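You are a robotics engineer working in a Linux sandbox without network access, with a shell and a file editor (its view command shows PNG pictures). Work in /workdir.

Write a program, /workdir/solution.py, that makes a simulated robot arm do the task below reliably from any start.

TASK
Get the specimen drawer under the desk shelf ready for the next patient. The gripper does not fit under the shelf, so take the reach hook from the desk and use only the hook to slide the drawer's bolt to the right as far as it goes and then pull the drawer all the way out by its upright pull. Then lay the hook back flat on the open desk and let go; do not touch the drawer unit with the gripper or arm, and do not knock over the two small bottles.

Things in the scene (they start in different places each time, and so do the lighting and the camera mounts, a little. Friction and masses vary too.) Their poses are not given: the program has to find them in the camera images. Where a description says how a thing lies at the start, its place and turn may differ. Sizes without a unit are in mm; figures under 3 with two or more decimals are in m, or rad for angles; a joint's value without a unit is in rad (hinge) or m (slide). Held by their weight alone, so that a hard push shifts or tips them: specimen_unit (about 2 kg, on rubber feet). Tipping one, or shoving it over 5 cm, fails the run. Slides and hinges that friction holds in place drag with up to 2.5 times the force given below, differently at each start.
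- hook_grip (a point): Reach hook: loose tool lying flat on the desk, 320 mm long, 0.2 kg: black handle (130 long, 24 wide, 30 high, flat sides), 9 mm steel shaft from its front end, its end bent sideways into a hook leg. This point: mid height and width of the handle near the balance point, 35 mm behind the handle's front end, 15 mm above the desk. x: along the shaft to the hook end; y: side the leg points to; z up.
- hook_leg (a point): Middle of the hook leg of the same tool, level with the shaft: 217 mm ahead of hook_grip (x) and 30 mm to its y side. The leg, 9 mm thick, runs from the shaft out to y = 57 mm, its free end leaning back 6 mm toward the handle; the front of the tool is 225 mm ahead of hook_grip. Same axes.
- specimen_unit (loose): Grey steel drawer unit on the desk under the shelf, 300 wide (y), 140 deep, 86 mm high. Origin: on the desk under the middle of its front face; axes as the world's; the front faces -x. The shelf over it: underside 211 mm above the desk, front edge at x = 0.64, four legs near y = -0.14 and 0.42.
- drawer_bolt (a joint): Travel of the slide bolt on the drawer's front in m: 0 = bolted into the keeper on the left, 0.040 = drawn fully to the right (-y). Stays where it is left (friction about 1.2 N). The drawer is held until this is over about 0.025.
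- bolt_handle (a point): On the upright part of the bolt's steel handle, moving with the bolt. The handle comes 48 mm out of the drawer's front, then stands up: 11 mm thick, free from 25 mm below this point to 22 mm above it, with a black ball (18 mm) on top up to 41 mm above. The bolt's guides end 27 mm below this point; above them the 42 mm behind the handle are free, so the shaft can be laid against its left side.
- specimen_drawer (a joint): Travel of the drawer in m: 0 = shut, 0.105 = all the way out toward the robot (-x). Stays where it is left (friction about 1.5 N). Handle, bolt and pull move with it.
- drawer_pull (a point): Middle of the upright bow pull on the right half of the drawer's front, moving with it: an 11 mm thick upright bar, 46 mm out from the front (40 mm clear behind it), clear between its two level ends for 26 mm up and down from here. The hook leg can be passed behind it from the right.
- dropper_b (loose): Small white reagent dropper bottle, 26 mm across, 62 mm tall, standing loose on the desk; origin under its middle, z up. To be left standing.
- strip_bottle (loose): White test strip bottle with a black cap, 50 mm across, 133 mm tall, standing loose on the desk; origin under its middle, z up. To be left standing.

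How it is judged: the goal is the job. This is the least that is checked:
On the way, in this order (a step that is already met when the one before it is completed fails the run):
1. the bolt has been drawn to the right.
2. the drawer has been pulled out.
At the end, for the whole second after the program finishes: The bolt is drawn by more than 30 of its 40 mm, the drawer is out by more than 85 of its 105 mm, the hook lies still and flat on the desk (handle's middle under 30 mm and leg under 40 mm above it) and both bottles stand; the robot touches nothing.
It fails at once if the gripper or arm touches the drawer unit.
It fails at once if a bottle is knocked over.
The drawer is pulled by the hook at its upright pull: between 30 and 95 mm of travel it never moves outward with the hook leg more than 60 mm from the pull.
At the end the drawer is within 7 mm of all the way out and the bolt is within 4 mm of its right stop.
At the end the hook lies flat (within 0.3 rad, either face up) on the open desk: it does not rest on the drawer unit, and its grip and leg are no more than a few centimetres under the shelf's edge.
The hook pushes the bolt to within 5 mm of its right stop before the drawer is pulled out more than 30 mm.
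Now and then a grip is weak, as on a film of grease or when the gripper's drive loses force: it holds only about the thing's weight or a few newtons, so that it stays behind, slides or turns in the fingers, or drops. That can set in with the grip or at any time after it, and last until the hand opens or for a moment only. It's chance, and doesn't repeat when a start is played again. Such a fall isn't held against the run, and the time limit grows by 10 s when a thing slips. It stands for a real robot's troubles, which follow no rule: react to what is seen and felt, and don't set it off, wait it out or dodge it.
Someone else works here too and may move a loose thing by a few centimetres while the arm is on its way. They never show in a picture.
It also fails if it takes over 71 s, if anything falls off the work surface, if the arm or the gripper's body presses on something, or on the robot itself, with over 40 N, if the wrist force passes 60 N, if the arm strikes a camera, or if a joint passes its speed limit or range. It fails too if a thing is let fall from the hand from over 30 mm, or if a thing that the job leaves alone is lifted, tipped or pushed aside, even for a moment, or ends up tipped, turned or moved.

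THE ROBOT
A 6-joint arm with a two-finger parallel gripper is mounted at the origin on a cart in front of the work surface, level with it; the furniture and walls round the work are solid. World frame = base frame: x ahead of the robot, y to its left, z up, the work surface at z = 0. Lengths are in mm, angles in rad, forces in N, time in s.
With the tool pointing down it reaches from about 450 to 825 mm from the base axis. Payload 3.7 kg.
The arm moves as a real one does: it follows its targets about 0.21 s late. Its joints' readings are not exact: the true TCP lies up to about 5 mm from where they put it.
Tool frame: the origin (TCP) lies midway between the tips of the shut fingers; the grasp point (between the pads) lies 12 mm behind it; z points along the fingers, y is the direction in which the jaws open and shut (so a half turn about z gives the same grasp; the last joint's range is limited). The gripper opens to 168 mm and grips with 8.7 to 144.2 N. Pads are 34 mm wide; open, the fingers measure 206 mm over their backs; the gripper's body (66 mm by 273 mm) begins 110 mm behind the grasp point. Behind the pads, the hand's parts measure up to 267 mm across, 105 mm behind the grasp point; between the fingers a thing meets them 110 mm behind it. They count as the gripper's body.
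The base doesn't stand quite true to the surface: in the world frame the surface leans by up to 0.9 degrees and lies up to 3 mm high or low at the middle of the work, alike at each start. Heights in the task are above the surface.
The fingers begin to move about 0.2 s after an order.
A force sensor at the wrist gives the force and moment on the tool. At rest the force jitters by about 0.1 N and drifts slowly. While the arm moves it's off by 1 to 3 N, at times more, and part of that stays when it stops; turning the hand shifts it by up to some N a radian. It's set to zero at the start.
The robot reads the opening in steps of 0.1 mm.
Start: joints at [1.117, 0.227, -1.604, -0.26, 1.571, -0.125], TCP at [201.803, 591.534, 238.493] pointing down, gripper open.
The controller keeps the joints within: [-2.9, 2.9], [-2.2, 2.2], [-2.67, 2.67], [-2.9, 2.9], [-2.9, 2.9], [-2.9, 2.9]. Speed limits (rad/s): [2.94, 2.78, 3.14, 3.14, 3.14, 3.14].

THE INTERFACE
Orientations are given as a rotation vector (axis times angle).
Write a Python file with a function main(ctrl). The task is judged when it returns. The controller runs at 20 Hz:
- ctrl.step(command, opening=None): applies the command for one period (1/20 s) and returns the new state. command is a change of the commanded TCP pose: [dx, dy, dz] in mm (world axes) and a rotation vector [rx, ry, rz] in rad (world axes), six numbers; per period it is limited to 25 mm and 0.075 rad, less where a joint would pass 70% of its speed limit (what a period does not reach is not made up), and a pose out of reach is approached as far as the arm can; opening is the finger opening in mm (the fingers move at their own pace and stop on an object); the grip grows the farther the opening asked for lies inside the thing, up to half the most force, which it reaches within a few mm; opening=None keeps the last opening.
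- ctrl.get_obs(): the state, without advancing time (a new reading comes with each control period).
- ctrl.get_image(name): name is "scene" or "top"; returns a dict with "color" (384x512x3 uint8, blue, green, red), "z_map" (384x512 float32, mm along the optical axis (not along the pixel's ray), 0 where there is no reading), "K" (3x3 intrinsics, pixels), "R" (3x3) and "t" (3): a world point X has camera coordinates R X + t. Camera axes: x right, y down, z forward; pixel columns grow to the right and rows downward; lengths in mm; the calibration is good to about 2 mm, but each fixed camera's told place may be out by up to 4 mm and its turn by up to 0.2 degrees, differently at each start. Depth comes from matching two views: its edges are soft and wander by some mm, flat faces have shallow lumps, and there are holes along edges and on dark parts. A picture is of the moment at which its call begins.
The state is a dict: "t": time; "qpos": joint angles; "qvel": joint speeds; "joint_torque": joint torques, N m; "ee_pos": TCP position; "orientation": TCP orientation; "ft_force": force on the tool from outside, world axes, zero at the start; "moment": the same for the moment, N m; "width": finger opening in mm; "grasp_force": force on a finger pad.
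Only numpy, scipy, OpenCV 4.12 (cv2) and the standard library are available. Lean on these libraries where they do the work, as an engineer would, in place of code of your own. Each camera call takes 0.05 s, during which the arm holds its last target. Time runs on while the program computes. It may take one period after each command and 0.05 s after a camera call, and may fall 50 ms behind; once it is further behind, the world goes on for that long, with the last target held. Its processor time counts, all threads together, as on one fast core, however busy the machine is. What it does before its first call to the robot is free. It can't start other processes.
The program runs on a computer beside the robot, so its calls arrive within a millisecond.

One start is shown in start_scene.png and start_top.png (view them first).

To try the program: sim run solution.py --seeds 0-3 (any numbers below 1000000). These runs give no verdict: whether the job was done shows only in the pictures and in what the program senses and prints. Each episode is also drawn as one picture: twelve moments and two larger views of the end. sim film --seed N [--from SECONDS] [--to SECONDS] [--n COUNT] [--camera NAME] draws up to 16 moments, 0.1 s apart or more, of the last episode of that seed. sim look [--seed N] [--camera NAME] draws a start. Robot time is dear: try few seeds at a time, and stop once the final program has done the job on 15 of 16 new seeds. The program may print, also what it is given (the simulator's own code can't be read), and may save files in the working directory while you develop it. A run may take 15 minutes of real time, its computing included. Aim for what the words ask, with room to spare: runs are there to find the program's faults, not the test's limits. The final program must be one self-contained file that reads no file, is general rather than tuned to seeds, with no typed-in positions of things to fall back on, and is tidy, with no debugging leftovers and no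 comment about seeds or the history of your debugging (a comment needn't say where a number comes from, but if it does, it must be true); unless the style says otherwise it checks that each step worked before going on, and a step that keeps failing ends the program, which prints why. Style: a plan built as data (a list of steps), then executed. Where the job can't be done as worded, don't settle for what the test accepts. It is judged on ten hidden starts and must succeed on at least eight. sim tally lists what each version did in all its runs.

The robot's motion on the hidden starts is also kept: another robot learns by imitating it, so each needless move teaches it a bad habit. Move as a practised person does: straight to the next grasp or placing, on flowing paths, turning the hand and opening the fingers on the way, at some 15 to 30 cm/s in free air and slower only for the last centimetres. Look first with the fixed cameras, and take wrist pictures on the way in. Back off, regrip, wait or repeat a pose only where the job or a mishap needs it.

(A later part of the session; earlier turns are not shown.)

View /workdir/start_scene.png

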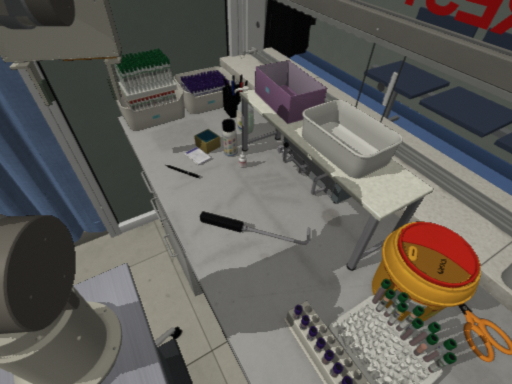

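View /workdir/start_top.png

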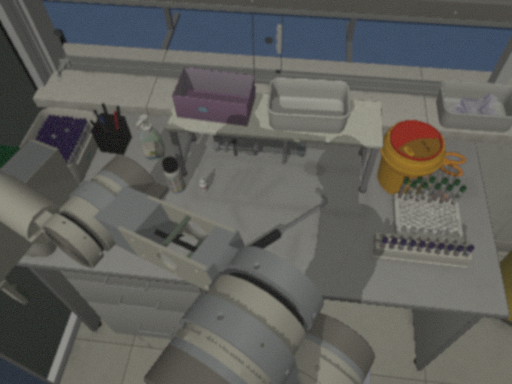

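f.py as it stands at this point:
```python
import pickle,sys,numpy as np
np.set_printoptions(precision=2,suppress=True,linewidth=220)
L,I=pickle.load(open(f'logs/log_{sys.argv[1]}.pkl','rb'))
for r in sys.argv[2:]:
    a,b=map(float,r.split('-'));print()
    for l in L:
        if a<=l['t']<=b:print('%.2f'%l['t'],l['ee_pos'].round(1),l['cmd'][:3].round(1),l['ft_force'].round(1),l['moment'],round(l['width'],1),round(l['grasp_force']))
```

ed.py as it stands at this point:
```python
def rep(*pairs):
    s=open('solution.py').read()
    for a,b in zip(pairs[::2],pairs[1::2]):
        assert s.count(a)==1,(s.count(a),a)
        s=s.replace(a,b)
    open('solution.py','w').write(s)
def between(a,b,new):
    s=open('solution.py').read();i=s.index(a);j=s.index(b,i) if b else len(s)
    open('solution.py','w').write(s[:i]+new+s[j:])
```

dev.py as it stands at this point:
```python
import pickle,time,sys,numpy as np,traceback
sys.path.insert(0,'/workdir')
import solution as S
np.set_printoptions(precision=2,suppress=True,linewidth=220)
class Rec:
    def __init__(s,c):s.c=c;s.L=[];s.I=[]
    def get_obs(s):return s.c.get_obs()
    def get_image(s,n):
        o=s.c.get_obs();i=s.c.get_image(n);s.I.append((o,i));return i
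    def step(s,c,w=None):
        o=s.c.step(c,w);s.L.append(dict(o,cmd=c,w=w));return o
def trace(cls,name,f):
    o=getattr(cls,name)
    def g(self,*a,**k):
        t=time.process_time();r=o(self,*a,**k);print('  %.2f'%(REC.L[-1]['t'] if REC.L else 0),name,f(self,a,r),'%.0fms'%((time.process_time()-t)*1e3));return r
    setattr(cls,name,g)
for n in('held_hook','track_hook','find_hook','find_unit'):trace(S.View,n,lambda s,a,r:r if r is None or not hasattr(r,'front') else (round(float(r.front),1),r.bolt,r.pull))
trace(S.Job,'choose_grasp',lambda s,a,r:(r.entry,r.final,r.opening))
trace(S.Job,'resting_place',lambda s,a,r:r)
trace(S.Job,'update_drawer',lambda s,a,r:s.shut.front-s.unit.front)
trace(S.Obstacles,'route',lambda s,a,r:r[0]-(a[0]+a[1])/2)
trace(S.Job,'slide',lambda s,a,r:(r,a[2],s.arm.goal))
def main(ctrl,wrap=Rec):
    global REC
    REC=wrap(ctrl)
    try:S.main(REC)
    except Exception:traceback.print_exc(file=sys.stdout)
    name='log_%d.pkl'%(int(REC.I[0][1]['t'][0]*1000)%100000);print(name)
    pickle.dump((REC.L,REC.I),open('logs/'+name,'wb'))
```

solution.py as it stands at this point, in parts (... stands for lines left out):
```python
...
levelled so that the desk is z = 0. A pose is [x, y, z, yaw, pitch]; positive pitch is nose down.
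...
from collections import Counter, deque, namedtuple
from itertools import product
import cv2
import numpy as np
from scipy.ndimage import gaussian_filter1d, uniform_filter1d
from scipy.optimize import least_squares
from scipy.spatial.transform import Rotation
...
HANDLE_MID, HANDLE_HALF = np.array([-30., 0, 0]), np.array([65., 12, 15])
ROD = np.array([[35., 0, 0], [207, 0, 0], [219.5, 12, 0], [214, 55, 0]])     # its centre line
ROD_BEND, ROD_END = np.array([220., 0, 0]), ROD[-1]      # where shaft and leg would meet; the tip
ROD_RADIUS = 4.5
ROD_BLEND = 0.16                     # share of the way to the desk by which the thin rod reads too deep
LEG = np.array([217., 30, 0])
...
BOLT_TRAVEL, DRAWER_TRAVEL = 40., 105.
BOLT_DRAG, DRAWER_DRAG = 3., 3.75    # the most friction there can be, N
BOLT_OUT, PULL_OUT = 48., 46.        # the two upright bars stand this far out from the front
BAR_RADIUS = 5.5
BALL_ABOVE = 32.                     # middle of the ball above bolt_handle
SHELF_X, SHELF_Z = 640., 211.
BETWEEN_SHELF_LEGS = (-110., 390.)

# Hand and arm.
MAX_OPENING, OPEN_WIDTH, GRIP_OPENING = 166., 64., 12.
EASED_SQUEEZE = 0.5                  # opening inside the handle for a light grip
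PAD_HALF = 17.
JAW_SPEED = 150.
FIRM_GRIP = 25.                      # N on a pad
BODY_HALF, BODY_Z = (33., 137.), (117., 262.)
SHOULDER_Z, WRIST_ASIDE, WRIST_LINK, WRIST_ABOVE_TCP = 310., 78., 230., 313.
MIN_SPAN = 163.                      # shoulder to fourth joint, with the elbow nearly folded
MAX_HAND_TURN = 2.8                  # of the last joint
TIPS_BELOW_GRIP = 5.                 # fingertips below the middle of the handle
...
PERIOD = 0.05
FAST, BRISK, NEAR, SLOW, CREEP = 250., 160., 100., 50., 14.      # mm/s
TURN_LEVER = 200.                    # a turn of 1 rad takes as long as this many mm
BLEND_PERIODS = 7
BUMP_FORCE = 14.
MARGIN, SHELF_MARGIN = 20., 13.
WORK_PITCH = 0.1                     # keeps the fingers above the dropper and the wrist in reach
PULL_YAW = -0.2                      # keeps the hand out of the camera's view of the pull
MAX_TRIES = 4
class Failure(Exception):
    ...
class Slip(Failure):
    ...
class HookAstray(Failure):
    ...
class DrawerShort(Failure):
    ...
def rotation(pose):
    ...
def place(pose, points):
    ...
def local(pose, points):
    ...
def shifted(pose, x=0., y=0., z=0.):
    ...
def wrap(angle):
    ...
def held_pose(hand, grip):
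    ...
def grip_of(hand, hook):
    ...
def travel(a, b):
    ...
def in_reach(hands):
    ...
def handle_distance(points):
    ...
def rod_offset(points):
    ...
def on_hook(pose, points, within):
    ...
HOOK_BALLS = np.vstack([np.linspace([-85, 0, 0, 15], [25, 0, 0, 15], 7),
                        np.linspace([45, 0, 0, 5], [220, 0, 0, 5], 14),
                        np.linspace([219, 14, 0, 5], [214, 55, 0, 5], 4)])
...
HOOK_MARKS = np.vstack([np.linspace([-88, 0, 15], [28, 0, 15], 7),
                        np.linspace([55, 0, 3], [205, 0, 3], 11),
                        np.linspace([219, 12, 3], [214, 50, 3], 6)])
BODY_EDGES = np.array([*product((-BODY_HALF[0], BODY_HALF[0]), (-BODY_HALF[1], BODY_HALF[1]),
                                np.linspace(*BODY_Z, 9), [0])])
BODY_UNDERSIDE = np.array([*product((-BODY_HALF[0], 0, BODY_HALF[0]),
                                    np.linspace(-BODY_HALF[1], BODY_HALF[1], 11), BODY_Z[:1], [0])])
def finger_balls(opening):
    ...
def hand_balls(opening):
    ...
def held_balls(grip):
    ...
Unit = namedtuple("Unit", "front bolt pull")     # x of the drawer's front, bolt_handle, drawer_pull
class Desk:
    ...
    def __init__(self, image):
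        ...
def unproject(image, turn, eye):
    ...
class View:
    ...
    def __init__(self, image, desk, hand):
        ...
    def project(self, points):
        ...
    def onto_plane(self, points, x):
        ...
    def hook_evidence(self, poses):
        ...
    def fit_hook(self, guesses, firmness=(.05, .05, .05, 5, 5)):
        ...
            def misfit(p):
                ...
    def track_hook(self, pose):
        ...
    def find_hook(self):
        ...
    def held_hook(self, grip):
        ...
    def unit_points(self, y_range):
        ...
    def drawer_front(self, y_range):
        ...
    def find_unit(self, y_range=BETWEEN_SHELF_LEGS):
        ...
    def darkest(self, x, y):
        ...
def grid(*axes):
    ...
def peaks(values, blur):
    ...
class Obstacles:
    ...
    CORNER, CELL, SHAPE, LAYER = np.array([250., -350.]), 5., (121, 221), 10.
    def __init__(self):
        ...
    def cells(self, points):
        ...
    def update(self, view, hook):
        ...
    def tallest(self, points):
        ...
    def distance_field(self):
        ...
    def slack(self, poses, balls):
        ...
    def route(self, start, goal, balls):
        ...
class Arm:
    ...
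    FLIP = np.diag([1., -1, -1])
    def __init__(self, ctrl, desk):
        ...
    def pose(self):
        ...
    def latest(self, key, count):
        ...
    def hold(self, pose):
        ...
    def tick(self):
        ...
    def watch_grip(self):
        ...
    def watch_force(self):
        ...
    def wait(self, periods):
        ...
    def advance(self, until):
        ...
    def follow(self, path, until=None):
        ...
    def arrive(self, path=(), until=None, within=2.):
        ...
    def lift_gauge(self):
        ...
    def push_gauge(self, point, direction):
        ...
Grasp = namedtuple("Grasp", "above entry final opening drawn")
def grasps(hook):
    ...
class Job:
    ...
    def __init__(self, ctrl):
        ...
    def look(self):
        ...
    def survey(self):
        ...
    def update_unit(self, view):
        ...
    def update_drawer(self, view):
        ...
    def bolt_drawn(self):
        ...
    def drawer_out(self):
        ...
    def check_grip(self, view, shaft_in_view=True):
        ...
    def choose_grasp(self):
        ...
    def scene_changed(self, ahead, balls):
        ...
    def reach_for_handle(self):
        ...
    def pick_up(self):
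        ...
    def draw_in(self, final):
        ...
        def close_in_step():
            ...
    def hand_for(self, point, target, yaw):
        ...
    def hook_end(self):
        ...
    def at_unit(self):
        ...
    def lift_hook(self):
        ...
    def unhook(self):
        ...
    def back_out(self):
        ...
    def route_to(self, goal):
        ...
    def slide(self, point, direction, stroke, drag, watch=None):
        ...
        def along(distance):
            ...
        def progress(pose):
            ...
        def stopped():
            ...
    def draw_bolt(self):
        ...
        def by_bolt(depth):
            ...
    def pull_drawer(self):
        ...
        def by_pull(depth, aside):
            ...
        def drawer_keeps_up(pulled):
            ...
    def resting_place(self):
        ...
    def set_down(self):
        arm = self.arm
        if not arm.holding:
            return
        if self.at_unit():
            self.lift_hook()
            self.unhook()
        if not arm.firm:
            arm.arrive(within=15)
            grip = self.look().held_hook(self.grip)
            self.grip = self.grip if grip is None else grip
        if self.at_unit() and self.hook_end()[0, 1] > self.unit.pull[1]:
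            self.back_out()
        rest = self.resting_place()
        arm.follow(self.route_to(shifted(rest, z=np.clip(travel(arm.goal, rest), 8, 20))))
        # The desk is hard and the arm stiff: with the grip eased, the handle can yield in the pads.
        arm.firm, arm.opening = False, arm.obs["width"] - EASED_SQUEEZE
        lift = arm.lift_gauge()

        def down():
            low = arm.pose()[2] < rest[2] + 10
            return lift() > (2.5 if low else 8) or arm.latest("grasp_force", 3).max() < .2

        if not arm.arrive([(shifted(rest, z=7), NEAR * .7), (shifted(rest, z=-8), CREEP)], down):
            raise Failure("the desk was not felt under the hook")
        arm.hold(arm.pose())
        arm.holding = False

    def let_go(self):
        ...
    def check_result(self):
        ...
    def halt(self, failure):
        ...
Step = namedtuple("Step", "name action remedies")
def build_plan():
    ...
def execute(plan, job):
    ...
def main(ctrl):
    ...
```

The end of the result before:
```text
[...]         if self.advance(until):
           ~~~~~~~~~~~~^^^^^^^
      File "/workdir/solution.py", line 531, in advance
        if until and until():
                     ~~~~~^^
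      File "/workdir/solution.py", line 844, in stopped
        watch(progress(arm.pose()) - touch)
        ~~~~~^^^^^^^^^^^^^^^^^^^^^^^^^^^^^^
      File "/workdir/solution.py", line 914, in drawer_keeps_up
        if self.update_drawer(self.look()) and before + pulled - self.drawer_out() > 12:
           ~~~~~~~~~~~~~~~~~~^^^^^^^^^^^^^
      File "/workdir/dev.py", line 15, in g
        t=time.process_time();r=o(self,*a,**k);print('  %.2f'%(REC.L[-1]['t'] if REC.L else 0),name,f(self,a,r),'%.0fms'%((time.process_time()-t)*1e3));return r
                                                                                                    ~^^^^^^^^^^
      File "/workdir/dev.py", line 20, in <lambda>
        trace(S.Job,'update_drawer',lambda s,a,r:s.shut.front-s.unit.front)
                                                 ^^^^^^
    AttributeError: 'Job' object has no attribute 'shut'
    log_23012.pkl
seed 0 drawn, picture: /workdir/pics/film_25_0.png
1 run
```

```bash
cd /workdir; sed -i 's/s.shut.front-s.unit.front/(r,s.drawer_out())/' dev.py; wc solution.py; grep -n "^class \|^def " solution.py | tr '\n' ' '; sim run dev.py --seeds 0 | tail -22;  python3 f.py 23012 7.2-9.2 12.9-14.2 15.2-17.2
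```

```text
 1056  5631 48512 solution.py
59:class Failure(Exception): 63:class Slip(Failure): 67:class HookAstray(Failure): 71:class DrawerShort(Failure): 77:def rotation(pose): 82:def place(pose, points): 88:def local(pose, points): 92:def shifted(pose, x=0., y=0., z=0.): 96:def wrap(angle): 100:def held_pose(hand, grip): 107:def grip_of(hand, hook): 112:def travel(a, b): 117:def in_reach(hands): 129:def handle_distance(points): 135:def rod_offset(points): 143:def on_hook(pose, points, within): 169:def finger_balls(opening): 173:def hand_balls(opening): 177:def held_balls(grip): 187:class Desk: 207:def unproject(image, turn, eye): 215:class View: 379:def grid(*axes): 383:def peaks(values, blur): 391:class Obstacles: 466:class Arm: 585:def grasps(hook): 617:class Job: 1020:def build_plan(): 1038:def execute(plan, job): 1055:def main(ctrl):       4.59 route [0. 0. 0. 0. 0.] 3ms
      5.24 held_hook [-0.34  4.87  9.24  0.   -0.07] 12ms
      5.34 find_unit None 1ms
      5.34 route [0. 0. 0. 0. 0.] 20ms
      6.44 held_hook [-5.87 -3.25  2.69  0.    0.  ] 16ms
      6.44 find_unit (762.8, array([714.82, 254.54,  70.85]), array([716.82,  99.98,  47.54])) 4ms
      8.69 slide (True, np.float64(40.0), array([526.58, 231.21,  89.81,   0.  ,   0.1 ])) 79ms
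      8.74 find_unit (762.7, array([714.74, 217.88,  70.82]), array([716.74,  98.72,  48.68])) 4ms
      10.24 held_hook [-5.25 -2.86  2.76  0.   -0.01] 16ms
      10.24 find_unit None 4ms
      12.09 update_drawer (True, np.float32(25.356506)) 4ms
      12.54 update_drawer (True, np.float32(63.90747)) 0ms
      13.74 slide (True, np.float32(105.0), array([408.1 , 116.73,  65.38,  -0.2 ,   0.1 ])) 157ms
      13.79 update_drawer (True, np.float32(104.63037)) 0ms
      14.19 resting_place [399.1   63.46  12.2   -0.44   0.01] 17ms
      14.19 route [0. 0. 0. 0. 0.] 0ms
      16.69 find_hook [398.4   61.21  13.78  -0.43  -0.  ] 31ms
      16.69 find_unit (658.1, array([610.07, 219.41,  68.69]), array([612.07,  98.13,  45.52])) 4ms
    Done: bolt drawn 33 mm, drawer out 105 mm, hook laid down.
    log_23012.pkl
seed 0 drawn, picture: /workdir/pics/film_26_0.png
1 run

7.24 [524.3 274.   95.6] [-0.  -2.5 -0. ] [ 1.7 -0.2 -3.2] [-0.04 -0.56 -0.02] 23.8 72
7.29 [525.4 272.   95.6] [-0.  -2.5 -0. ] [ 0.5 -0.8 -3. ] [-0.08 -0.47 -0.01] 23.8 72
7.34 [526.5 270.   95.9] [-0.  -2.5 -0. ] [ 2.  -1.  -2.2] [-0.06 -0.54 -0.01] 23.8 72
7.39 [527.1 267.7  96. ] [-0.  -2.5 -0. ] [ 1.2 -0.4 -1.5] [-0.06 -0.54 -0.01] 23.8 72
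7.44 [527.2 265.4  96. ] [-0.  -2.5 -0. ] [ 0.1  2.2 -2.6] [ 0.57 -0.42  0.3 ] 23.8 72
7.49 [527.2 263.1  96.1] [-0.  -2.5 -0. ] [ 0.6  1.2 -1.9] [ 0.51 -0.41  0.33] 23.8 72
7.54 [527.2 260.8  96.1] [-0.  -2.5 -0. ] [ 0.9  1.7 -2.7] [ 0.52 -0.4   0.32] 23.8 72
7.59 [527.2 258.4  96.1] [-0.  -2.5 -0. ] [ 0.5  1.4 -2.8] [ 0.55 -0.33  0.33] 23.8 72
7.64 [527.3 255.9  96. ] [-0.  -2.4 -0. ] [ 0.2  1.1 -2.8] [ 0.54 -0.35  0.33] 23.8 72
7.69 [527.3 253.3  95.9] [-0.  -2.2 -0. ] [ 0.1  1.5 -2.3] [ 0.54 -0.37  0.33] 23.8 72
7.74 [527.4 250.7  95.8] [-0.  -1.9 -0. ] [ 0.3  1.5 -2.5] [ 0.52 -0.37  0.33] 23.8 72
7.79 [527.4 248.2  95.8] [-0.  -1.7 -0. ] [ 0.6  1.4 -2.4] [ 0.51 -0.37  0.33] 23.8 72
7.84 [527.5 245.9  95.7] [-0.  -1.4 -0. ] [ 0.7  1.1 -2.3] [ 0.5  -0.37  0.33] 23.8 72
7.89 [527.5 243.8  95.7] [-0.  -1.2 -0. ] [ 0.8  1.3 -2.2] [ 0.48 -0.37  0.33] 23.8 72
7.94 [527.5 241.9  95.6] [-0.  -0.9 -0. ] [ 0.3  1.1 -2.2] [ 0.46 -0.38  0.32] 23.8 72
7.99 [527.5 240.2  95.6] [-0.  -0.7 -0. ] [-0.   0.5 -2.5] [ 0.48 -0.38  0.32] 23.8 72
8.04 [527.5 238.8  95.5] [-0.  -0.7 -0. ] [ 0.4  1.  -2.6] [ 0.47 -0.38  0.32] 23.8 72
8.09 [527.5 237.7  95.5] [-0.  -0.7 -0. ] [ 0.5  1.2 -2.2] [ 0.48 -0.39  0.31] 23.8 72
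8.14 [527.5 236.7  95.5] [-0.  -0.7 -0. ] [ 0.3  0.9 -2.3] [ 0.48 -0.42  0.32] 23.8 72
8.19 [527.5 235.9  95.4] [-0.  -0.7 -0. ] [ 0.6  1.3 -2.1] [ 0.47 -0.44  0.32] 23.8 72
8.24 [527.5 235.1  95.4] [-0.  -0.7 -0. ] [ 0.7  1.1 -2.1] [ 0.5  -0.48  0.31] 23.8 72
8.29 [527.5 234.4  95.4] [-0.  -0.7 -0. ] [ 0.9  1.1 -2.3] [ 0.49 -0.49  0.32] 23.8 72
8.34 [527.5 233.7  95.3] [-0.  -0.7 -0. ] [ 0.6  0.9 -1.8] [ 0.5  -0.5   0.32] 23.8 72
8.39 [527.5 232.9  95.3] [-0.  -0.7 -0. ] [ 0.7  0.9 -1.9] [ 0.49 -0.52  0.31] 23.8 72
8.44 [527.5 232.2  95.3] [-0.  -0.7 -0. ] [ 0.5  1.  -2.2] [ 0.5  -0.51  0.31] 23.8 72
8.49 [527.5 231.5  95.3] [-0.  -0.7 -0. ] [ 0.8  1.1 -2.1] [ 0.49 -0.51  0.3 ] 23.8 72
8.54 [527.5 230.7  95.3] [-0.  -0.7 -0. ] [ 0.9  1.1 -2.3] [ 0.5  -0.51  0.3 ] 23.8 72
8.59 [527.5 230.   95.3] [-0.  -0.7 -0. ] [ 0.8  1.1 -2.4] [ 0.49 -0.52  0.32] 23.8 72
8.64 [527.5 229.3  95.3] [-0.  -0.7 -0. ] [ 0.7  0.6 -2.3] [ 0.49 -0.51  0.31] 23.8 72
8.69 [527.5 228.7  95.3] [-0.  -0.7 -0. ] [ 0.4  3.  -2. ] [ 1.11 -0.46  0.65] 23.8 72
8.74 [527.5 228.2  95.3] [0.1 4.8 0.2] [ 0.8  4.6 -2. ] [ 1.56 -0.49  0.91] 23.8 72
8.84 [527.5 227.8  95.4] [-1.1  1.1  0. ] [ 1.7  2.9 -3.3] [ 1.09 -0.72  0.67] 23.8 72
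8.89 [527.3 228.2  95.4] [-2.3  1.1  0. ] [ 1.6  1.9 -2.9] [ 0.85 -0.69  0.54] 23.8 72
8.94 [527.  228.8  95.4] [-3.4  1.1  0.1] [ 1.1  0.3 -2.8] [ 0.39 -0.58  0.27] 23.8 72
8.99 [526.6 229.5  95.3] [-4.6  1.1  0.1] [ 1.8 -1.5 -1.9] [-0.1  -0.61 -0.01] 23.8 72
9.04 [525.1 230.5  95.1] [-5.7  1.1  0.1] [ 2.  -1.2 -2.1] [-0.09 -0.65 -0.01] 23.8 72
9.09 [522.4 231.5  94.7] [-6.9  1.1  0.1] [ 1.6 -1.5 -2.4] [-0.09 -0.64 -0.01] 23.8 72
9.14 [518.4 232.6  94.4] [-8.   0.4  0.1] [ 2.5 -1.2 -2.5] [-0.12 -0.64 -0.01] 23.8 72
9.19 [513.5 233.9  94.5] [-7.  -1.7 -0.2] [ 2.3 -1.6 -3. ] [-0.08 -0.62 -0.  ] 23.8 72

12.94 [421.6 115.7  70.1] [-0.7 -0.   0. ] [ 4.2 -1.2 -2.2] [-0.15 -1.59  0.04] 23.8 72
12.99 [419.9 115.7  70.1] [-0.7 -0.   0. ] [ 4.3 -1.4 -2.2] [-0.14 -1.58  0.05] 23.8 72
13.04 [418.6 115.7  70.1] [-0.7 -0.   0. ] [ 4.7 -1.1 -2.1] [-0.11 -1.59  0.05] 23.8 72
13.09 [417.5 115.7  70.1] [-0.7 -0.   0. ] [ 4.8 -0.7 -2.2] [-0.08 -1.65  0.07] 23.8 72
13.14 [416.6 115.7  70. ] [-0.7 -0.   0. ] [ 4.9 -1.1 -2. ] [-0.07 -1.69  0.08] 23.8 72
13.19 [415.6 115.7  69.9] [-0.7 -0.   0. ] [ 4.7 -0.5 -2.2] [-0.05 -1.65  0.09] 23.8 72
13.24 [414.8 115.7  69.8] [-0.7 -0.   0. ] [ 4.6 -0.6 -2.5] [-0.04 -1.63  0.11] 23.8 72
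13.29 [413.9 115.7  69.7] [-0.7 -0.   0. ] [ 4.6 -0.7 -2.7] [-0.02 -1.63  0.11] 23.8 72
13.34 [413.2 115.7  69.8] [-0.7 -0.   0. ] [ 4.6 -0.6 -2.4] [-0.   -1.62  0.13] 23.8 72
13.39 [412.5 115.7  69.8] [-0.7 -0.   0. ] [ 4.8 -0.6 -2.4] [ 0.   -1.62  0.12] 23.8 72
13.44 [411.8 115.7  69.9] [-0.7 -0.   0. ] [ 4.3 -0.2 -2.3] [ 0.01 -1.61  0.13] 23.8 72
13.49 [411.1 115.7  69.9] [-0.7 -0.   0. ] [ 4.3 -0.3 -2.6] [ 0.01 -1.61  0.13] 23.8 72
13.54 [410.4 115.7  70. ] [-0.7 -0.   0. ] [ 4.5 -0.1 -2.6] [ 0.03 -1.6   0.13] 23.8 72
13.59 [409.7 115.7  70. ] [-0.7 -0.   0. ] [ 4.8 -0.5 -2.8] [ 0.03 -1.6   0.14] 23.8 72
13.64 [409.  115.7  70. ] [-0.7 -0.   0. ] [ 4.5 -0.6 -2.9] [ 0.03 -1.58  0.14] 23.8 72
13.69 [408.4 115.7  70. ] [-0.7 -0.   0. ] [ 4.8 -0.3 -2.6] [ 0.04 -1.58  0.14] 23.8 72
13.74 [407.7 115.7  70.1] [-0.7 -0.   0. ] [ 9.5 -0.7 -3.8] [-0.   -2.8   0.15] 23.8 72
13.79 [407.2 115.6  70.2] [4.  0.2 0.2] [ 8.3 -1.  -3.4] [-0.03 -2.46  0.1 ] 23.8 72
13.89 [406.8 115.7  70.4] [ 0.6 -0.4 -0. ] [ 6.6 -1.1 -3.5] [-0.19 -2.15  0.03] 23.8 72
13.94 [406.9 115.7  70.3] [ 0.7 -1.4 -0. ] [ 3.3 -1.2 -2.6] [-0.18 -1.27 -0.  ] 23.8 72
13.99 [407.2 115.7  70.1] [ 0.8 -2.5 -0.1] [ 1.5 -1.1 -2. ] [-0.19 -0.79 -0.02] 23.8 72
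14.04 [407.7 115.6  69.9] [ 0.8 -3.7 -0.1] [ 0.6 -0.2 -2.8] [-0.09 -0.43 -0.02] 23.8 72
14.09 [408.3 114.9  69.7] [ 0.8 -4.8 -0.1] [ 0.3  0.  -2.4] [-0.06 -0.45 -0.01] 23.8 72
14.14 [409.1 113.3  69.6] [ 0.8 -6.  -0.1] [ 0.8  0.6 -2.9] [-0.   -0.45 -0.03] 23.8 72
14.19 [410.1 110.5  69.6] [ 0.8 -7.1 -0.1] [ 0.7  0.1 -2.7] [-0.01 -0.48 -0.03] 23.8 72

15.24 [399.9  62.6  20.3] [-0.   0.  -0.7] [ 1.1 -1.2 -2.5] [-0.14 -0.16 -0.02] 23.9 28
15.29 [400.   62.9  19.6] [-0.   0.  -0.7] [ 0.9 -1.2 -2.5] [-0.15 -0.17 -0.02] 23.9 28
15.34 [400.   63.   18.9] [-0.   0.  -0.7] [ 0.7 -1.5 -2.6] [-0.14 -0.15 -0.01] 23.9 28
15.39 [399.9  63.2  18.1] [-0.   0.  -0.7] [ 1.  -1.8 -2.4] [-0.16 -0.15 -0.01] 23.9 28
15.44 [399.7  63.3  17.3] [-0.   0.  -0.7] [ 1.  -1.5 -2.3] [-0.15 -0.15 -0.02] 23.9 28
15.49 [399.6  63.3  16.5] [-0.   0.  -0.7] [ 0.6 -1.5 -2.3] [-0.15 -0.15 -0.01] 23.9 28
15.54 [399.5  63.4  15.6] [-0.   0.  -0.7] [ 0.7 -1.7 -2.5] [-0.15 -0.15 -0.01] 23.9 28
15.59 [399.4  63.4  14.9] [-0.   0.  -0.7] [ 1.  -1.8 -2.4] [-0.16 -0.15 -0.02] 23.9 28
15.64 [399.7  63.4  14.4] [-0.   0.  -0.7] [-3.9 -1.2 14.2] [-0.1   0.89  0.01] 23.9 26
15.69 [400.5  63.4  14.2] [ 0.6 -0.   3.4] [-4.1 -1.1 17.8] [-0.07  1.   -0.03] 23.9 26
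15.74 [401.1  63.4  14.1] [0. 0. 0.] [-9.  -0.4 37.7] [0.19 2.66 0.04] 23.9 26
15.79 [401.2  63.4  14.2] [0. 0. 0.] [-3.9 -1.3 23. ] [-0.13  1.17  0.  ] 23.9 26
15.84 [400.9  63.4  14.2] [0. 0. 0.] [ 3.9 -1.6  6.4] [-0.26 -1.09 -0.02] 23.9 26
15.89 [400.2  63.5  13.9] [0. 0. 0.] [ 0.9 -1.3 -0.4] [-0.1  -0.05 -0.01] 27.3 0
15.94 [400.   63.5  14. ] [ 0.  -0.   1.1] [ 0.7 -1.2 -0.3] [-0.12 -0.06 -0.01] 33.6 0
15.99 [399.9  63.5  14.1] [ 0.  -0.   2.3] [ 0.9 -1.3  0.1] [-0.11 -0.11 -0.02] 40.9 0
16.04 [399.4  63.6  14.2] [ 0.  -0.1  3.4] [ 1.3 -1.6 -0.1] [-0.12 -0.12 -0.01] 48.5 0
16.09 [398.7  63.6  14.5] [ 0.  -0.1  4.6] [ 1.3 -1.3 -0.5] [-0.12 -0.12 -0.01] 56.2 0
16.14 [397.8  63.6  15.5] [ 0.1 -0.1  5.7] [ 0.9 -1.4 -1.4] [-0.14 -0.07 -0.  ] 61.3 0
16.19 [397.3  63.6  17.7] [ 0.1 -0.1  6.9] [ 1.1 -1.6 -1.6] [-0.13 -0.07 -0.02] 63.1 0
16.24 [397.4  63.6  21.2] [ 0.1 -0.1  8. ] [ 1.2 -1.8 -1.4] [-0.13 -0.1  -0.02] 63.7 0
16.29 [397.5  63.6  25.9] [ 0.1 -0.1  8. ] [ 1.3 -2.3 -1.1] [-0.13 -0.11 -0.02] 63.9 0
16.34 [397.8  63.6  31.6] [ 0.1 -0.1  8. ] [ 1.3 -2.1 -1.1] [-0.13 -0.1  -0.01] 63.9 0
16.39 [398.3  63.6  38.3] [ 0.1 -0.1  7.2] [-0.1 -2.5 -0.6] [-0.13 -0.09 -0.02] 63.9 0
16.44 [399.   63.5  45.9] [ 0.1 -0.1  6.1] [-0.3 -2.4 -0.5] [-0.11 -0.1  -0.02] 63.9 0
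16.49 [399.8  63.4  53.9] [ 0.1 -0.1  4.9] [ 0.9 -1.2  0.1] [-0.11 -0.1  -0.02] 63.9 0
16.54 [400.7  63.3  61.7] [ 0.  -0.1  3.8] [ 0.5 -1.2  0.4] [-0.12 -0.11 -0.01] 63.9 0
16.59 [401.4  63.2  68.8] [ 0.  -0.   2.6] [ 0.5 -1.7  0.4] [-0.11 -0.1  -0.01] 63.9 0
16.64 [401.8  63.   75. ] [ 0.  -0.   1.5] [ 1.2 -1.3  1.3] [-0.11 -0.09 -0.01] 63.9 0
16.69 [402.  63.  80.] [ 0.  -0.   0.4] [ 0.2 -1.   1.1] [-0.12 -0.09 -0.02] 63.9 0
```

```bash
cd /workdir; python3 - <<'E'
from ed import *
rep('EASED_SQUEEZE = 0.5 ','EASED_SQUEEZE = 0.15','[(shifted(rest, z=7), NEAR * .7), (shifted(rest, z=-8), CREEP)]','[(shifted(rest, z=5), NEAR * .6), (shifted(rest, z=-8), CREEP * .7)]')
E
sim run dev.py --seeds 1-8 | grep -v "route\|track_hook\|drawn, pic" | cut -c1-170
```

```text
seed 1: ran (18.92 s, 0.17 s of it while the program computed)
  peaks (forces smoothed over 0.04 s; joint_speed as a share of its limit): {'wrist_N': 26.31, 'joint_speed': 0.4}
  printed:
      0.00 find_hook [491.63 102.2   15.75   1.06   0.01] 119ms
      0.00 find_unit (758.7, array([710.67, 189.33,  70.71]), array([712.67,  30.39,  53.25])) 4ms
      0.00 choose_grasp (array([488.14, 104.15,  10.  ,   1.06,   0.  ]), array([488.14, 104.15,  10.  ,   1.06,   0.  ]), 64.0) 41ms
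      4.91 held_hook [-0.86 -0.79  6.03  0.   -0.03] 8ms
      5.01 find_unit None 2ms
      5.91 held_hook [-0.15  0.94  4.11  0.   -0.01] 12ms
      5.91 find_unit (758.9, array([710.94, 189.74,  70.4 ]), array([712.94,  28.57,  52.92])) 4ms
      8.26 slide (True, np.float64(40.0), array([516.68, 155.9 ,  86.71,   0.  ,   0.1 ])) 75ms
      8.31 find_unit (758.9, array([710.92, 152.4 ,  70.59]), array([712.92,  30.2 ,  52.57])) 4ms
      9.76 held_hook [-3.07  2.06  4.11  0.   -0.01] 12ms
      9.76 find_unit None 4ms
      11.61 update_drawer (True, np.float32(25.201294)) 1ms
      12.06 update_drawer (True, np.float32(61.527466)) 0ms
      13.31 slide (True, np.float32(105.0), array([402.51,  43.79,  67.04,  -0.2 ,   0.1 ])) 147ms
      13.36 update_drawer (True, np.float32(105.04755)) 0ms
      13.76 resting_place [408.51  -9.4   10.85  -0.56   0.01] 16ms
      16.31 find_hook None 30ms
      17.51 find_hook [408.56  -6.22  14.33  -0.56  -0.  ] 107ms
      17.51 find_unit None 3ms
      17.51 update_drawer (True, np.float32(105.958496)) 0ms
    Done: bolt drawn 39 mm, drawer out 106 mm, hook laid down.
    log_4653.pkl
seed 2: ran (20.95 s, 0.15 s of it while the program computed)
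  peaks (forces smoothed over 0.04 s; joint_speed as a share of its limit): {'wrist_N': 23.57, 'joint_speed': 0.3}; upsets: ['reach_hook was moved 19 mm at 2.4 s']
  printed:
      0.00 find_hook [424.79  38.36  13.88   0.37   0.  ] 92ms
      0.00 find_unit (761.1, array([713.09, 238.15,  70.88]), array([715.09,  77.03,  50.57])) 4ms
      0.00 choose_grasp (array([424.79,  38.36,  10.  ,   0.37,   0.  ]), array([424.79,  38.36,  10.  ,   0.37,   0.  ]), 64.0) 44ms
      2.84 choose_grasp (array([440.45,  28.23,  10.  ,   0.37,   0.  ]), array([440.45,  28.23,  10.  ,   0.37,   0.  ]), 64.0) 51ms
      3.39 choose_grasp (array([443.4 ,  19.78,  10.  ,   0.26,   0.  ]), array([443.4 ,  19.78,  10.  ,   0.26,   0.  ]), 64.0) 32ms
      3.84 choose_grasp (array([424.58,   3.3 ,  10.  ,   0.03,   0.  ]), array([424.58,   3.3 ,  10.  ,   0.03,   0.  ]), 64.0) 40ms
      6.44 held_hook [16.31  4.78  5.08  0.   -0.01] 12ms
      6.54 find_unit (761.5, array([713.46, 238.71,  70.54]), array([715.46,  78.42,  49.59])) 4ms
      7.49 held_hook [12.13  4.67  4.11  0.   -0.01] 15ms
      7.49 find_unit (760.9, array([712.85, 237.86,  71.2 ]), array([714.85,  77.98,  48.16])) 4ms
      10.24 slide (True, np.float64(40.0), array([506.43, 202.08,  89.26,   0.  ,   0.1 ])) 78ms
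      10.29 find_unit (761.9, array([713.93, 200.97,  69.77]), array([715.93,  78.5 ,  46.83])) 4ms
      11.74 held_hook [13.57  3.31  4.14  0.   -0.01] 16ms
      11.74 find_unit (760.9, array([712.86, 199.84,  70.83]), array([714.86,  78.1 ,  54.44])) 4ms
      13.59 update_drawer (True, np.float32(25.18341)) 0ms
      14.04 update_drawer (True, np.float32(62.199097)) 4ms
      15.29 slide (True, np.float32(105.0), array([385.62,  93.8 ,  71.65,  -0.2 ,   0.1 ])) 151ms
      15.34 update_drawer (True, np.float32(104.95886)) 0ms
      15.74 resting_place [391.62  80.55  10.97  -0.56   0.01] 22ms
      18.34 find_hook None 91ms
      19.54 find_hook [407.13  75.72  14.56  -0.55   0.  ] 52ms
      19.54 find_unit (656.1, array([608.08, 200.45,  68.67]), array([610.08,  83.68,  46.7 ])) 4ms
    Done: bolt drawn 43 mm, drawer out 105 mm, hook laid down.
    log_9116.pkl
seed 3: ran (19.24 s, 0.09 s of it while the program computed)
  peaks (forces smoothed over 0.04 s; joint_speed as a share of its limit): {'wrist_N': 24.38, 'joint_speed': 0.38}; upsets: ['reach_hook was moved 25 mm at 2.0 s']
  printed:
      0.00 find_hook [462.41  56.61  15.     0.84   0.  ] 139ms
      0.00 find_unit (752.3, array([704.35, 189.55,  69.18]), array([706.35,  34.28,  48.39])) 4ms
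      0.00 choose_grasp (array([462.41,  56.61,  10.  ,   0.84,   0.  ]), array([462.41,  56.61,  10.  ,   0.84,   0.  ]), 64.0) 67ms
      2.84 choose_grasp (array([453.76,  80.53,  10.  ,   0.86,   0.  ]), array([453.76,  80.53,  10.  ,   0.86,   0.  ]), 64.0) 56ms
      2.99 choose_grasp (array([450.73,  82.63,  10.  ,   1.04,   0.  ]), array([450.73,  82.63,  10.  ,   1.04,   0.  ]), 64.0) 44ms
      3.14 choose_grasp (array([453.04,  80.95,  10.  ,   0.84,   0.  ]), array([453.04,  80.95,  10.  ,   0.84,   0.  ]), 64.0) 43ms
      5.49 held_hook [-2.64  1.97  5.62  0.   -0.01] 8ms
      5.59 find_unit None 0ms
      6.44 held_hook [-6.24  0.05  3.47  0.   -0.01] 16ms
      6.44 find_unit (752.6, array([704.58, 189.76,  69.  ]), array([706.58,  33.65,  49.89])) 4ms
      8.69 slide (True, np.float64(40.0), array([516.37, 157.98,  84.63,   0.  ,   0.1 ])) 72ms
      8.74 find_unit (752.4, array([704.4 , 153.51,  69.21]), array([706.4 ,  33.85,  48.28])) 4ms
      10.19 held_hook [-7.99  0.47  4.33  0.   -0.01] 18ms
      10.19 find_unit None 2ms
      12.09 update_drawer (True, np.float32(23.77118)) 4ms
      12.54 update_drawer (True, np.float32(63.39563)) 0ms
      13.84 slide (True, np.float32(105.0), array([397.73,  48.07,  61.82,  -0.2 ,   0.1 ])) 147ms
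      13.89 update_drawer (True, np.float32(105.89911)) 0ms
      14.29 resting_place [403.73  -5.16  10.55  -0.44   0.01] 16ms
      16.74 find_hook None 68ms
      17.89 find_hook [401.25  -2.63  14.89  -0.43   0.  ] 108ms
      17.89 find_unit None 4ms
      17.89 update_drawer (True, np.float32(106.05603)) 0ms
    Done: bolt drawn 36 mm, drawer out 106 mm, hook laid down.
    log_4859.pkl
seed 4: ran (19.17 s, 0.22 s of it while the program computed)
  peaks (forces smoothed over 0.04 s; joint_speed as a share of its limit): {'wrist_N': 26.49, 'joint_speed': 0.43}
  printed:
      0.00 find_hook [519.27  30.31  15.52   2.13   0.01] 112ms
      0.00 find_unit (760.8, array([712.75, 182.34,  69.  ]), array([714.75,  26.08,  49.1 ])) 4ms
      0.00 choose_grasp (array([492.16,  13.31,  10.  ,   2.13,   0.  ]), array([492.16,  13.31,  10.  ,   2.13,   0.  ]), np.float64(110.0)) 52ms
      6.00 held_hook [-1.91  3.35  7.93  0.   -0.04] 12ms
      6.10 find_unit None 0ms
      7.45 held_hook [-5.5   1.5   3.46  0.    0.  ] 8ms
      7.45 find_unit (761.1, array([713.08, 182.9 ,  68.54]), array([715.08,  24.89,  50.67])) 4ms
      9.70 slide (True, np.float64(40.0), array([524.41, 151.34,  87.03,   0.  ,   0.1 ])) 60ms
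      9.75 find_unit (761.4, array([713.39, 147.86,  68.97]), array([715.39,  25.85,  48.27])) 4ms
      11.20 held_hook [-8.85  1.1   4.89  0.   -0.01] 16ms
      11.20 find_unit None 4ms
      13.10 update_drawer (True, np.float32(26.049255)) 4ms
      13.55 update_drawer (True, np.float32(63.749146)) 4ms
      14.80 slide (True, np.float32(105.0), array([408.4 ,  39.22,  62.48,  -0.2 ,   0.1 ])) 150ms
      14.85 update_drawer (True, np.float32(105.53406)) 0ms
      15.25 resting_place [399.4  -13.96  10.03  -0.44   0.01] 20ms
      17.70 find_hook [ 640.82 -310.36   46.58    2.94   -0.01] 72ms
      17.70 find_unit (655.2, array([607.24, 146.87,  67.88]), array([609.24,  24.37,  49.86])) 0ms
    Trying again to check the result: the hook does not lie flat on the open desk.
    Trying again to pick up the hook: there is no room to take the handle.
    Trying again to pick up the hook: there is no room to take the handle.
    Trying again to pick up the hook: there is no room to take the handle.
    Stopped: could not pick up the hook: there is no room to take the handle.
    log_6383.pkl
seed 5: ran (18.9 s, 0.15 s of it while the program computed)
  peaks (forces smoothed over 0.04 s; joint_speed as a share of its limit): {'wrist_N': 17.2, 'joint_speed': 0.41}
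  printed:
      0.00 find_hook [515.02 105.06  13.51   2.17  -0.01] 73ms
      0.00 find_unit (752.5, array([704.47, 185.7 ,  69.79]), array([706.47,  23.33,  54.  ])) 4ms
      0.00 choose_grasp (array([495.21,  91.51,  10.  ,   2.17,   0.  ]), array([495.21,  91.51,  10.  ,   2.17,   0.  ]), np.float64(94.0)) 44ms
      5.63 held_hook [ 2.67 -3.57  2.03  0.   -0.1 ] 16ms
      5.73 find_unit None 3ms
      7.18 held_hook [-0.69 -0.36  0.36  0.   -0.09] 16ms
      7.18 find_unit (752.1, array([704.13, 185.32,  70.12]), array([706.13,  23.89,  52.06])) 4ms
      9.63 slide (True, np.float64(40.0), array([509.86, 152.16,  73.06,   0.  ,   0.1 ])) 76ms
      9.68 find_unit (752.6, array([704.62, 145.93,  69.24]), array([706.62,  25.41,  48.19])) 8ms
      11.13 held_hook [-3.1   0.47  2.3   0.   -0.12] 12ms
      11.13 find_unit None 4ms
      13.03 update_drawer (True, np.float32(26.341736)) 0ms
      13.48 update_drawer (True, np.float32(62.79602)) 0ms
      14.73 slide (True, np.float32(105.0), array([393.41,  40.68,  45.79,  -0.2 ,   0.11])) 146ms
      14.78 update_drawer (True, np.float32(105.027466)) 0ms
      15.18 resting_place [399.41 -12.51  12.36  -0.44   0.12] 22ms
      17.48 find_hook [401.36 -12.49  13.76  -0.43  -0.  ] 52ms
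      17.48 find_unit None 4ms
      17.48 update_drawer (True, np.float32(104.96405)) 0ms
    Done: bolt drawn 41 mm, drawer out 105 mm, hook laid down.
    log_18149.pkl
seed 6: ran (28.12 s, 0.17 s of it while the program computed)
  peaks (forces smoothed over 0.04 s; joint_speed as a share of its limit): {'wrist_N': 20.13, 'joint_speed': 0.43}
  printed:
      0.00 find_hook [551.74  15.55  14.38   1.65   0.  ] 83ms
      0.00 find_unit (770.8, array([722.8 , 218.39,  70.57]), array([724.8 ,  60.  ,  52.85])) 4ms
      0.00 choose_grasp (array([501.71,  -8.83,  15.1 ,   1.9 ,   0.3 ]), array([475.96,   9.82,  10.  ,   1.65,   0.  ]), 166.0) 88ms
      6.96 held_hook [-22.94   1.8    2.96   0.     0.01] 16ms
      7.06 find_unit None 4ms
      7.86 held_hook None 40ms
    Trying again to draw the bolt: the hook is not seen in the hand.
      7.96 held_hook [-29.07   0.76   3.37   0.    -0.02] 12ms
      7.96 resting_place [427.22 181.3   11.01   0.36   0.02] 12ms
      10.76 find_hook None 76ms
      11.91 find_hook [406.9  174.02  14.52   0.37  -0.  ] 72ms
      11.91 find_unit (771.4, array([723.36, 218.92,  70.11]), array([725.36,  62.14,  50.  ])) 4ms
      11.91 choose_grasp (array([406.9 , 174.02,  10.  ,   0.37,   0.  ]), array([406.9 , 174.02,  10.  ,   0.37,   0.  ]), 64.0) 40ms
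      14.66 held_hook [-0.05  0.51  3.75  0.    0.01] 16ms
      14.76 find_unit (770.9, array([722.89, 218.39,  70.67]), array([724.89,  62.88,  50.53])) 4ms
      15.41 held_hook [-2.7   1.81  2.85  0.   -0.01] 16ms
      15.41 find_unit (771.0, array([722.97, 218.58,  70.47]), array([724.97,  62.07,  51.07])) 4ms
      17.61 slide (True, np.float64(40.0), array([531.37, 188.6 ,  87.71,   0.  ,   0.1 ])) 74ms
      17.66 find_unit (771.2, array([723.23, 182.2 ,  69.7 ]), array([725.23,  62.44,  51.29])) 4ms
      19.11 held_hook [-6.06  1.17  4.19  0.   -0.02] 16ms
      19.11 find_unit None 0ms
      21.01 update_drawer (True, np.float32(24.612183)) 0ms
      21.46 update_drawer (True, np.float32(63.577454)) 0ms
      22.66 slide (True, np.float32(105.0), array([416.11,  76.4 ,  64.53,  -0.2 ,   0.1 ])) 157ms
      22.71 update_drawer (True, np.float32(104.733215)) 4ms
      23.11 resting_place [407.11  23.12  10.71  -0.44   0.02] 21ms
      25.56 find_hook None 36ms
      26.71 find_hook [405.57  26.11  15.03  -0.44   0.  ] 63ms
      26.71 find_unit (665.2, array([617.17, 179.99,  69.98]), array([619.17,  58.13,  52.6 ])) 4ms
    Done: bolt drawn 35 mm, drawer out 106 mm, hook laid down.
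    log_14817.pkl
seed 7: ran (19.16 s, 0.16 s of it while the program computed)
  peaks (forces smoothed over 0.04 s; joint_speed as a share of its limit): {'wrist_N': 20.28, 'joint_speed': 0.37}
  printed:
      0.00 find_hook [426.17  32.17  14.9    0.91   0.  ] 72ms
      0.00 find_unit (755.1, array([707.14, 251.81,  69.62]), array([709.14,  96.29,  49.33])) 4ms
      0.00 choose_grasp (array([426.17,  32.17,  10.  ,   0.91,   0.  ]), array([426.17,  32.17,  10.  ,   0.91,   0.  ]), 64.0) 53ms
      5.18 held_hook [ 0.19  3.29  3.    0.   -0.  ] 12ms
      5.28 find_unit None 1ms
      6.28 held_hook [0.34 0.74 2.45 0.   0.01] 12ms
      6.28 find_unit (755.0, array([706.98, 251.87,  69.62]), array([708.98,  94.35,  47.63])) 4ms
      8.38 slide (True, np.float64(40.0), array([512.8 , 223.52,  91.58,   0.  ,   0.1 ])) 64ms
      8.43 find_unit (755.5, array([707.5 , 217.93,  68.56]), array([709.5 ,  97.85,  47.27])) 4ms
      9.88 held_hook [-3.12 -0.    1.57  0.   -0.02] 16ms
      9.88 find_unit None 4ms
      11.73 update_drawer (True, np.float32(24.646912)) 0ms
      12.18 update_drawer (True, np.float32(63.803955)) 0ms
      13.48 slide (True, np.float32(105.0), array([399.07, 113.45,  63.86,  -0.2 ,   0.1 ])) 160ms
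      13.53 update_drawer (True, np.float32(106.5401)) 3ms
      13.93 resting_place [405.07  60.22  13.37  -0.44   0.02] 19ms
      16.58 find_hook None 64ms
      17.73 find_hook [402.72  61.83  14.41  -0.44   0.  ] 127ms
      17.73 find_unit (648.9, array([600.95, 212.84,  69.7 ]), array([602.95,  94.46,  50.64])) 4ms
    Done: bolt drawn 39 mm, drawer out 107 mm, hook laid down.
    log_19714.pkl
seed 8: ran (20.62 s, 0.07 s of it while the program computed)
  peaks (forces smoothed over 0.04 s; joint_speed as a share of its limit): {'wrist_N': 20.42, 'joint_speed': 0.41}; upsets: ['reach_hook was moved 16 mm at 2.6 s']
  printed:
      0.00 find_hook [520.85  58.49  14.73   1.97   0.01] 67ms
      0.00 find_unit (768.8, array([720.75, 185.06,  69.91]), array([722.75,  24.22,  53.26])) 4ms
      0.00 choose_grasp (array([487.74,  44.37,  10.  ,   1.97,   0.  ]), array([487.74,  44.37,  10.  ,   1.97,   0.  ]), np.float64(118.0)) 44ms
      2.92 choose_grasp (array([484.44,  54.5 ,  10.  ,   1.97,   0.  ]), array([484.44,  54.5 ,  10.  ,   1.97,   0.  ]), np.float64(142.0)) 47ms
      6.22 held_hook [-5.42 -3.67  5.26  0.   -0.03] 12ms
      6.32 find_unit None 3ms
      7.62 held_hook [-3.88 -0.79  2.78  0.   -0.01] 12ms
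      7.62 find_unit (768.7, array([720.75, 185.16,  69.97]), array([722.75,  22.56,  50.8 ])) 4ms
      10.07 slide (True, np.float64(40.0), array([530.33, 152.41,  87.29,   0.  ,   0.1 ])) 91ms
      10.12 find_unit (769.0, array([720.97, 144.6 ,  70.03]), array([722.97,  24.87,  52.16])) 4ms
      11.57 held_hook [-5.07 -0.95  3.89  0.   -0.02] 15ms
      11.57 find_unit None 4ms
      13.42 update_drawer (True, np.float32(24.257935)) 0ms
      13.87 update_drawer (True, np.float32(63.57074)) 0ms
      15.12 slide (True, np.float32(105.0), array([415.09,  41.01,  65.65,  -0.2 ,   0.1 ])) 167ms
      15.17 update_drawer (True, np.float32(104.43805)) 0ms
      15.57 resting_place [406.09 -12.16  11.01  -0.44   0.02] 18ms
      18.12 find_hook None 28ms
      19.27 find_hook [402.27  -9.82  14.09  -0.43   0.  ] 64ms
      19.27 find_unit None 4ms
      19.27 update_drawer (True, np.float32(105.14545)) 0ms
    Done: bolt drawn 43 mm, drawer out 105 mm, hook laid down.
    log_13237.pkl
8 run
```

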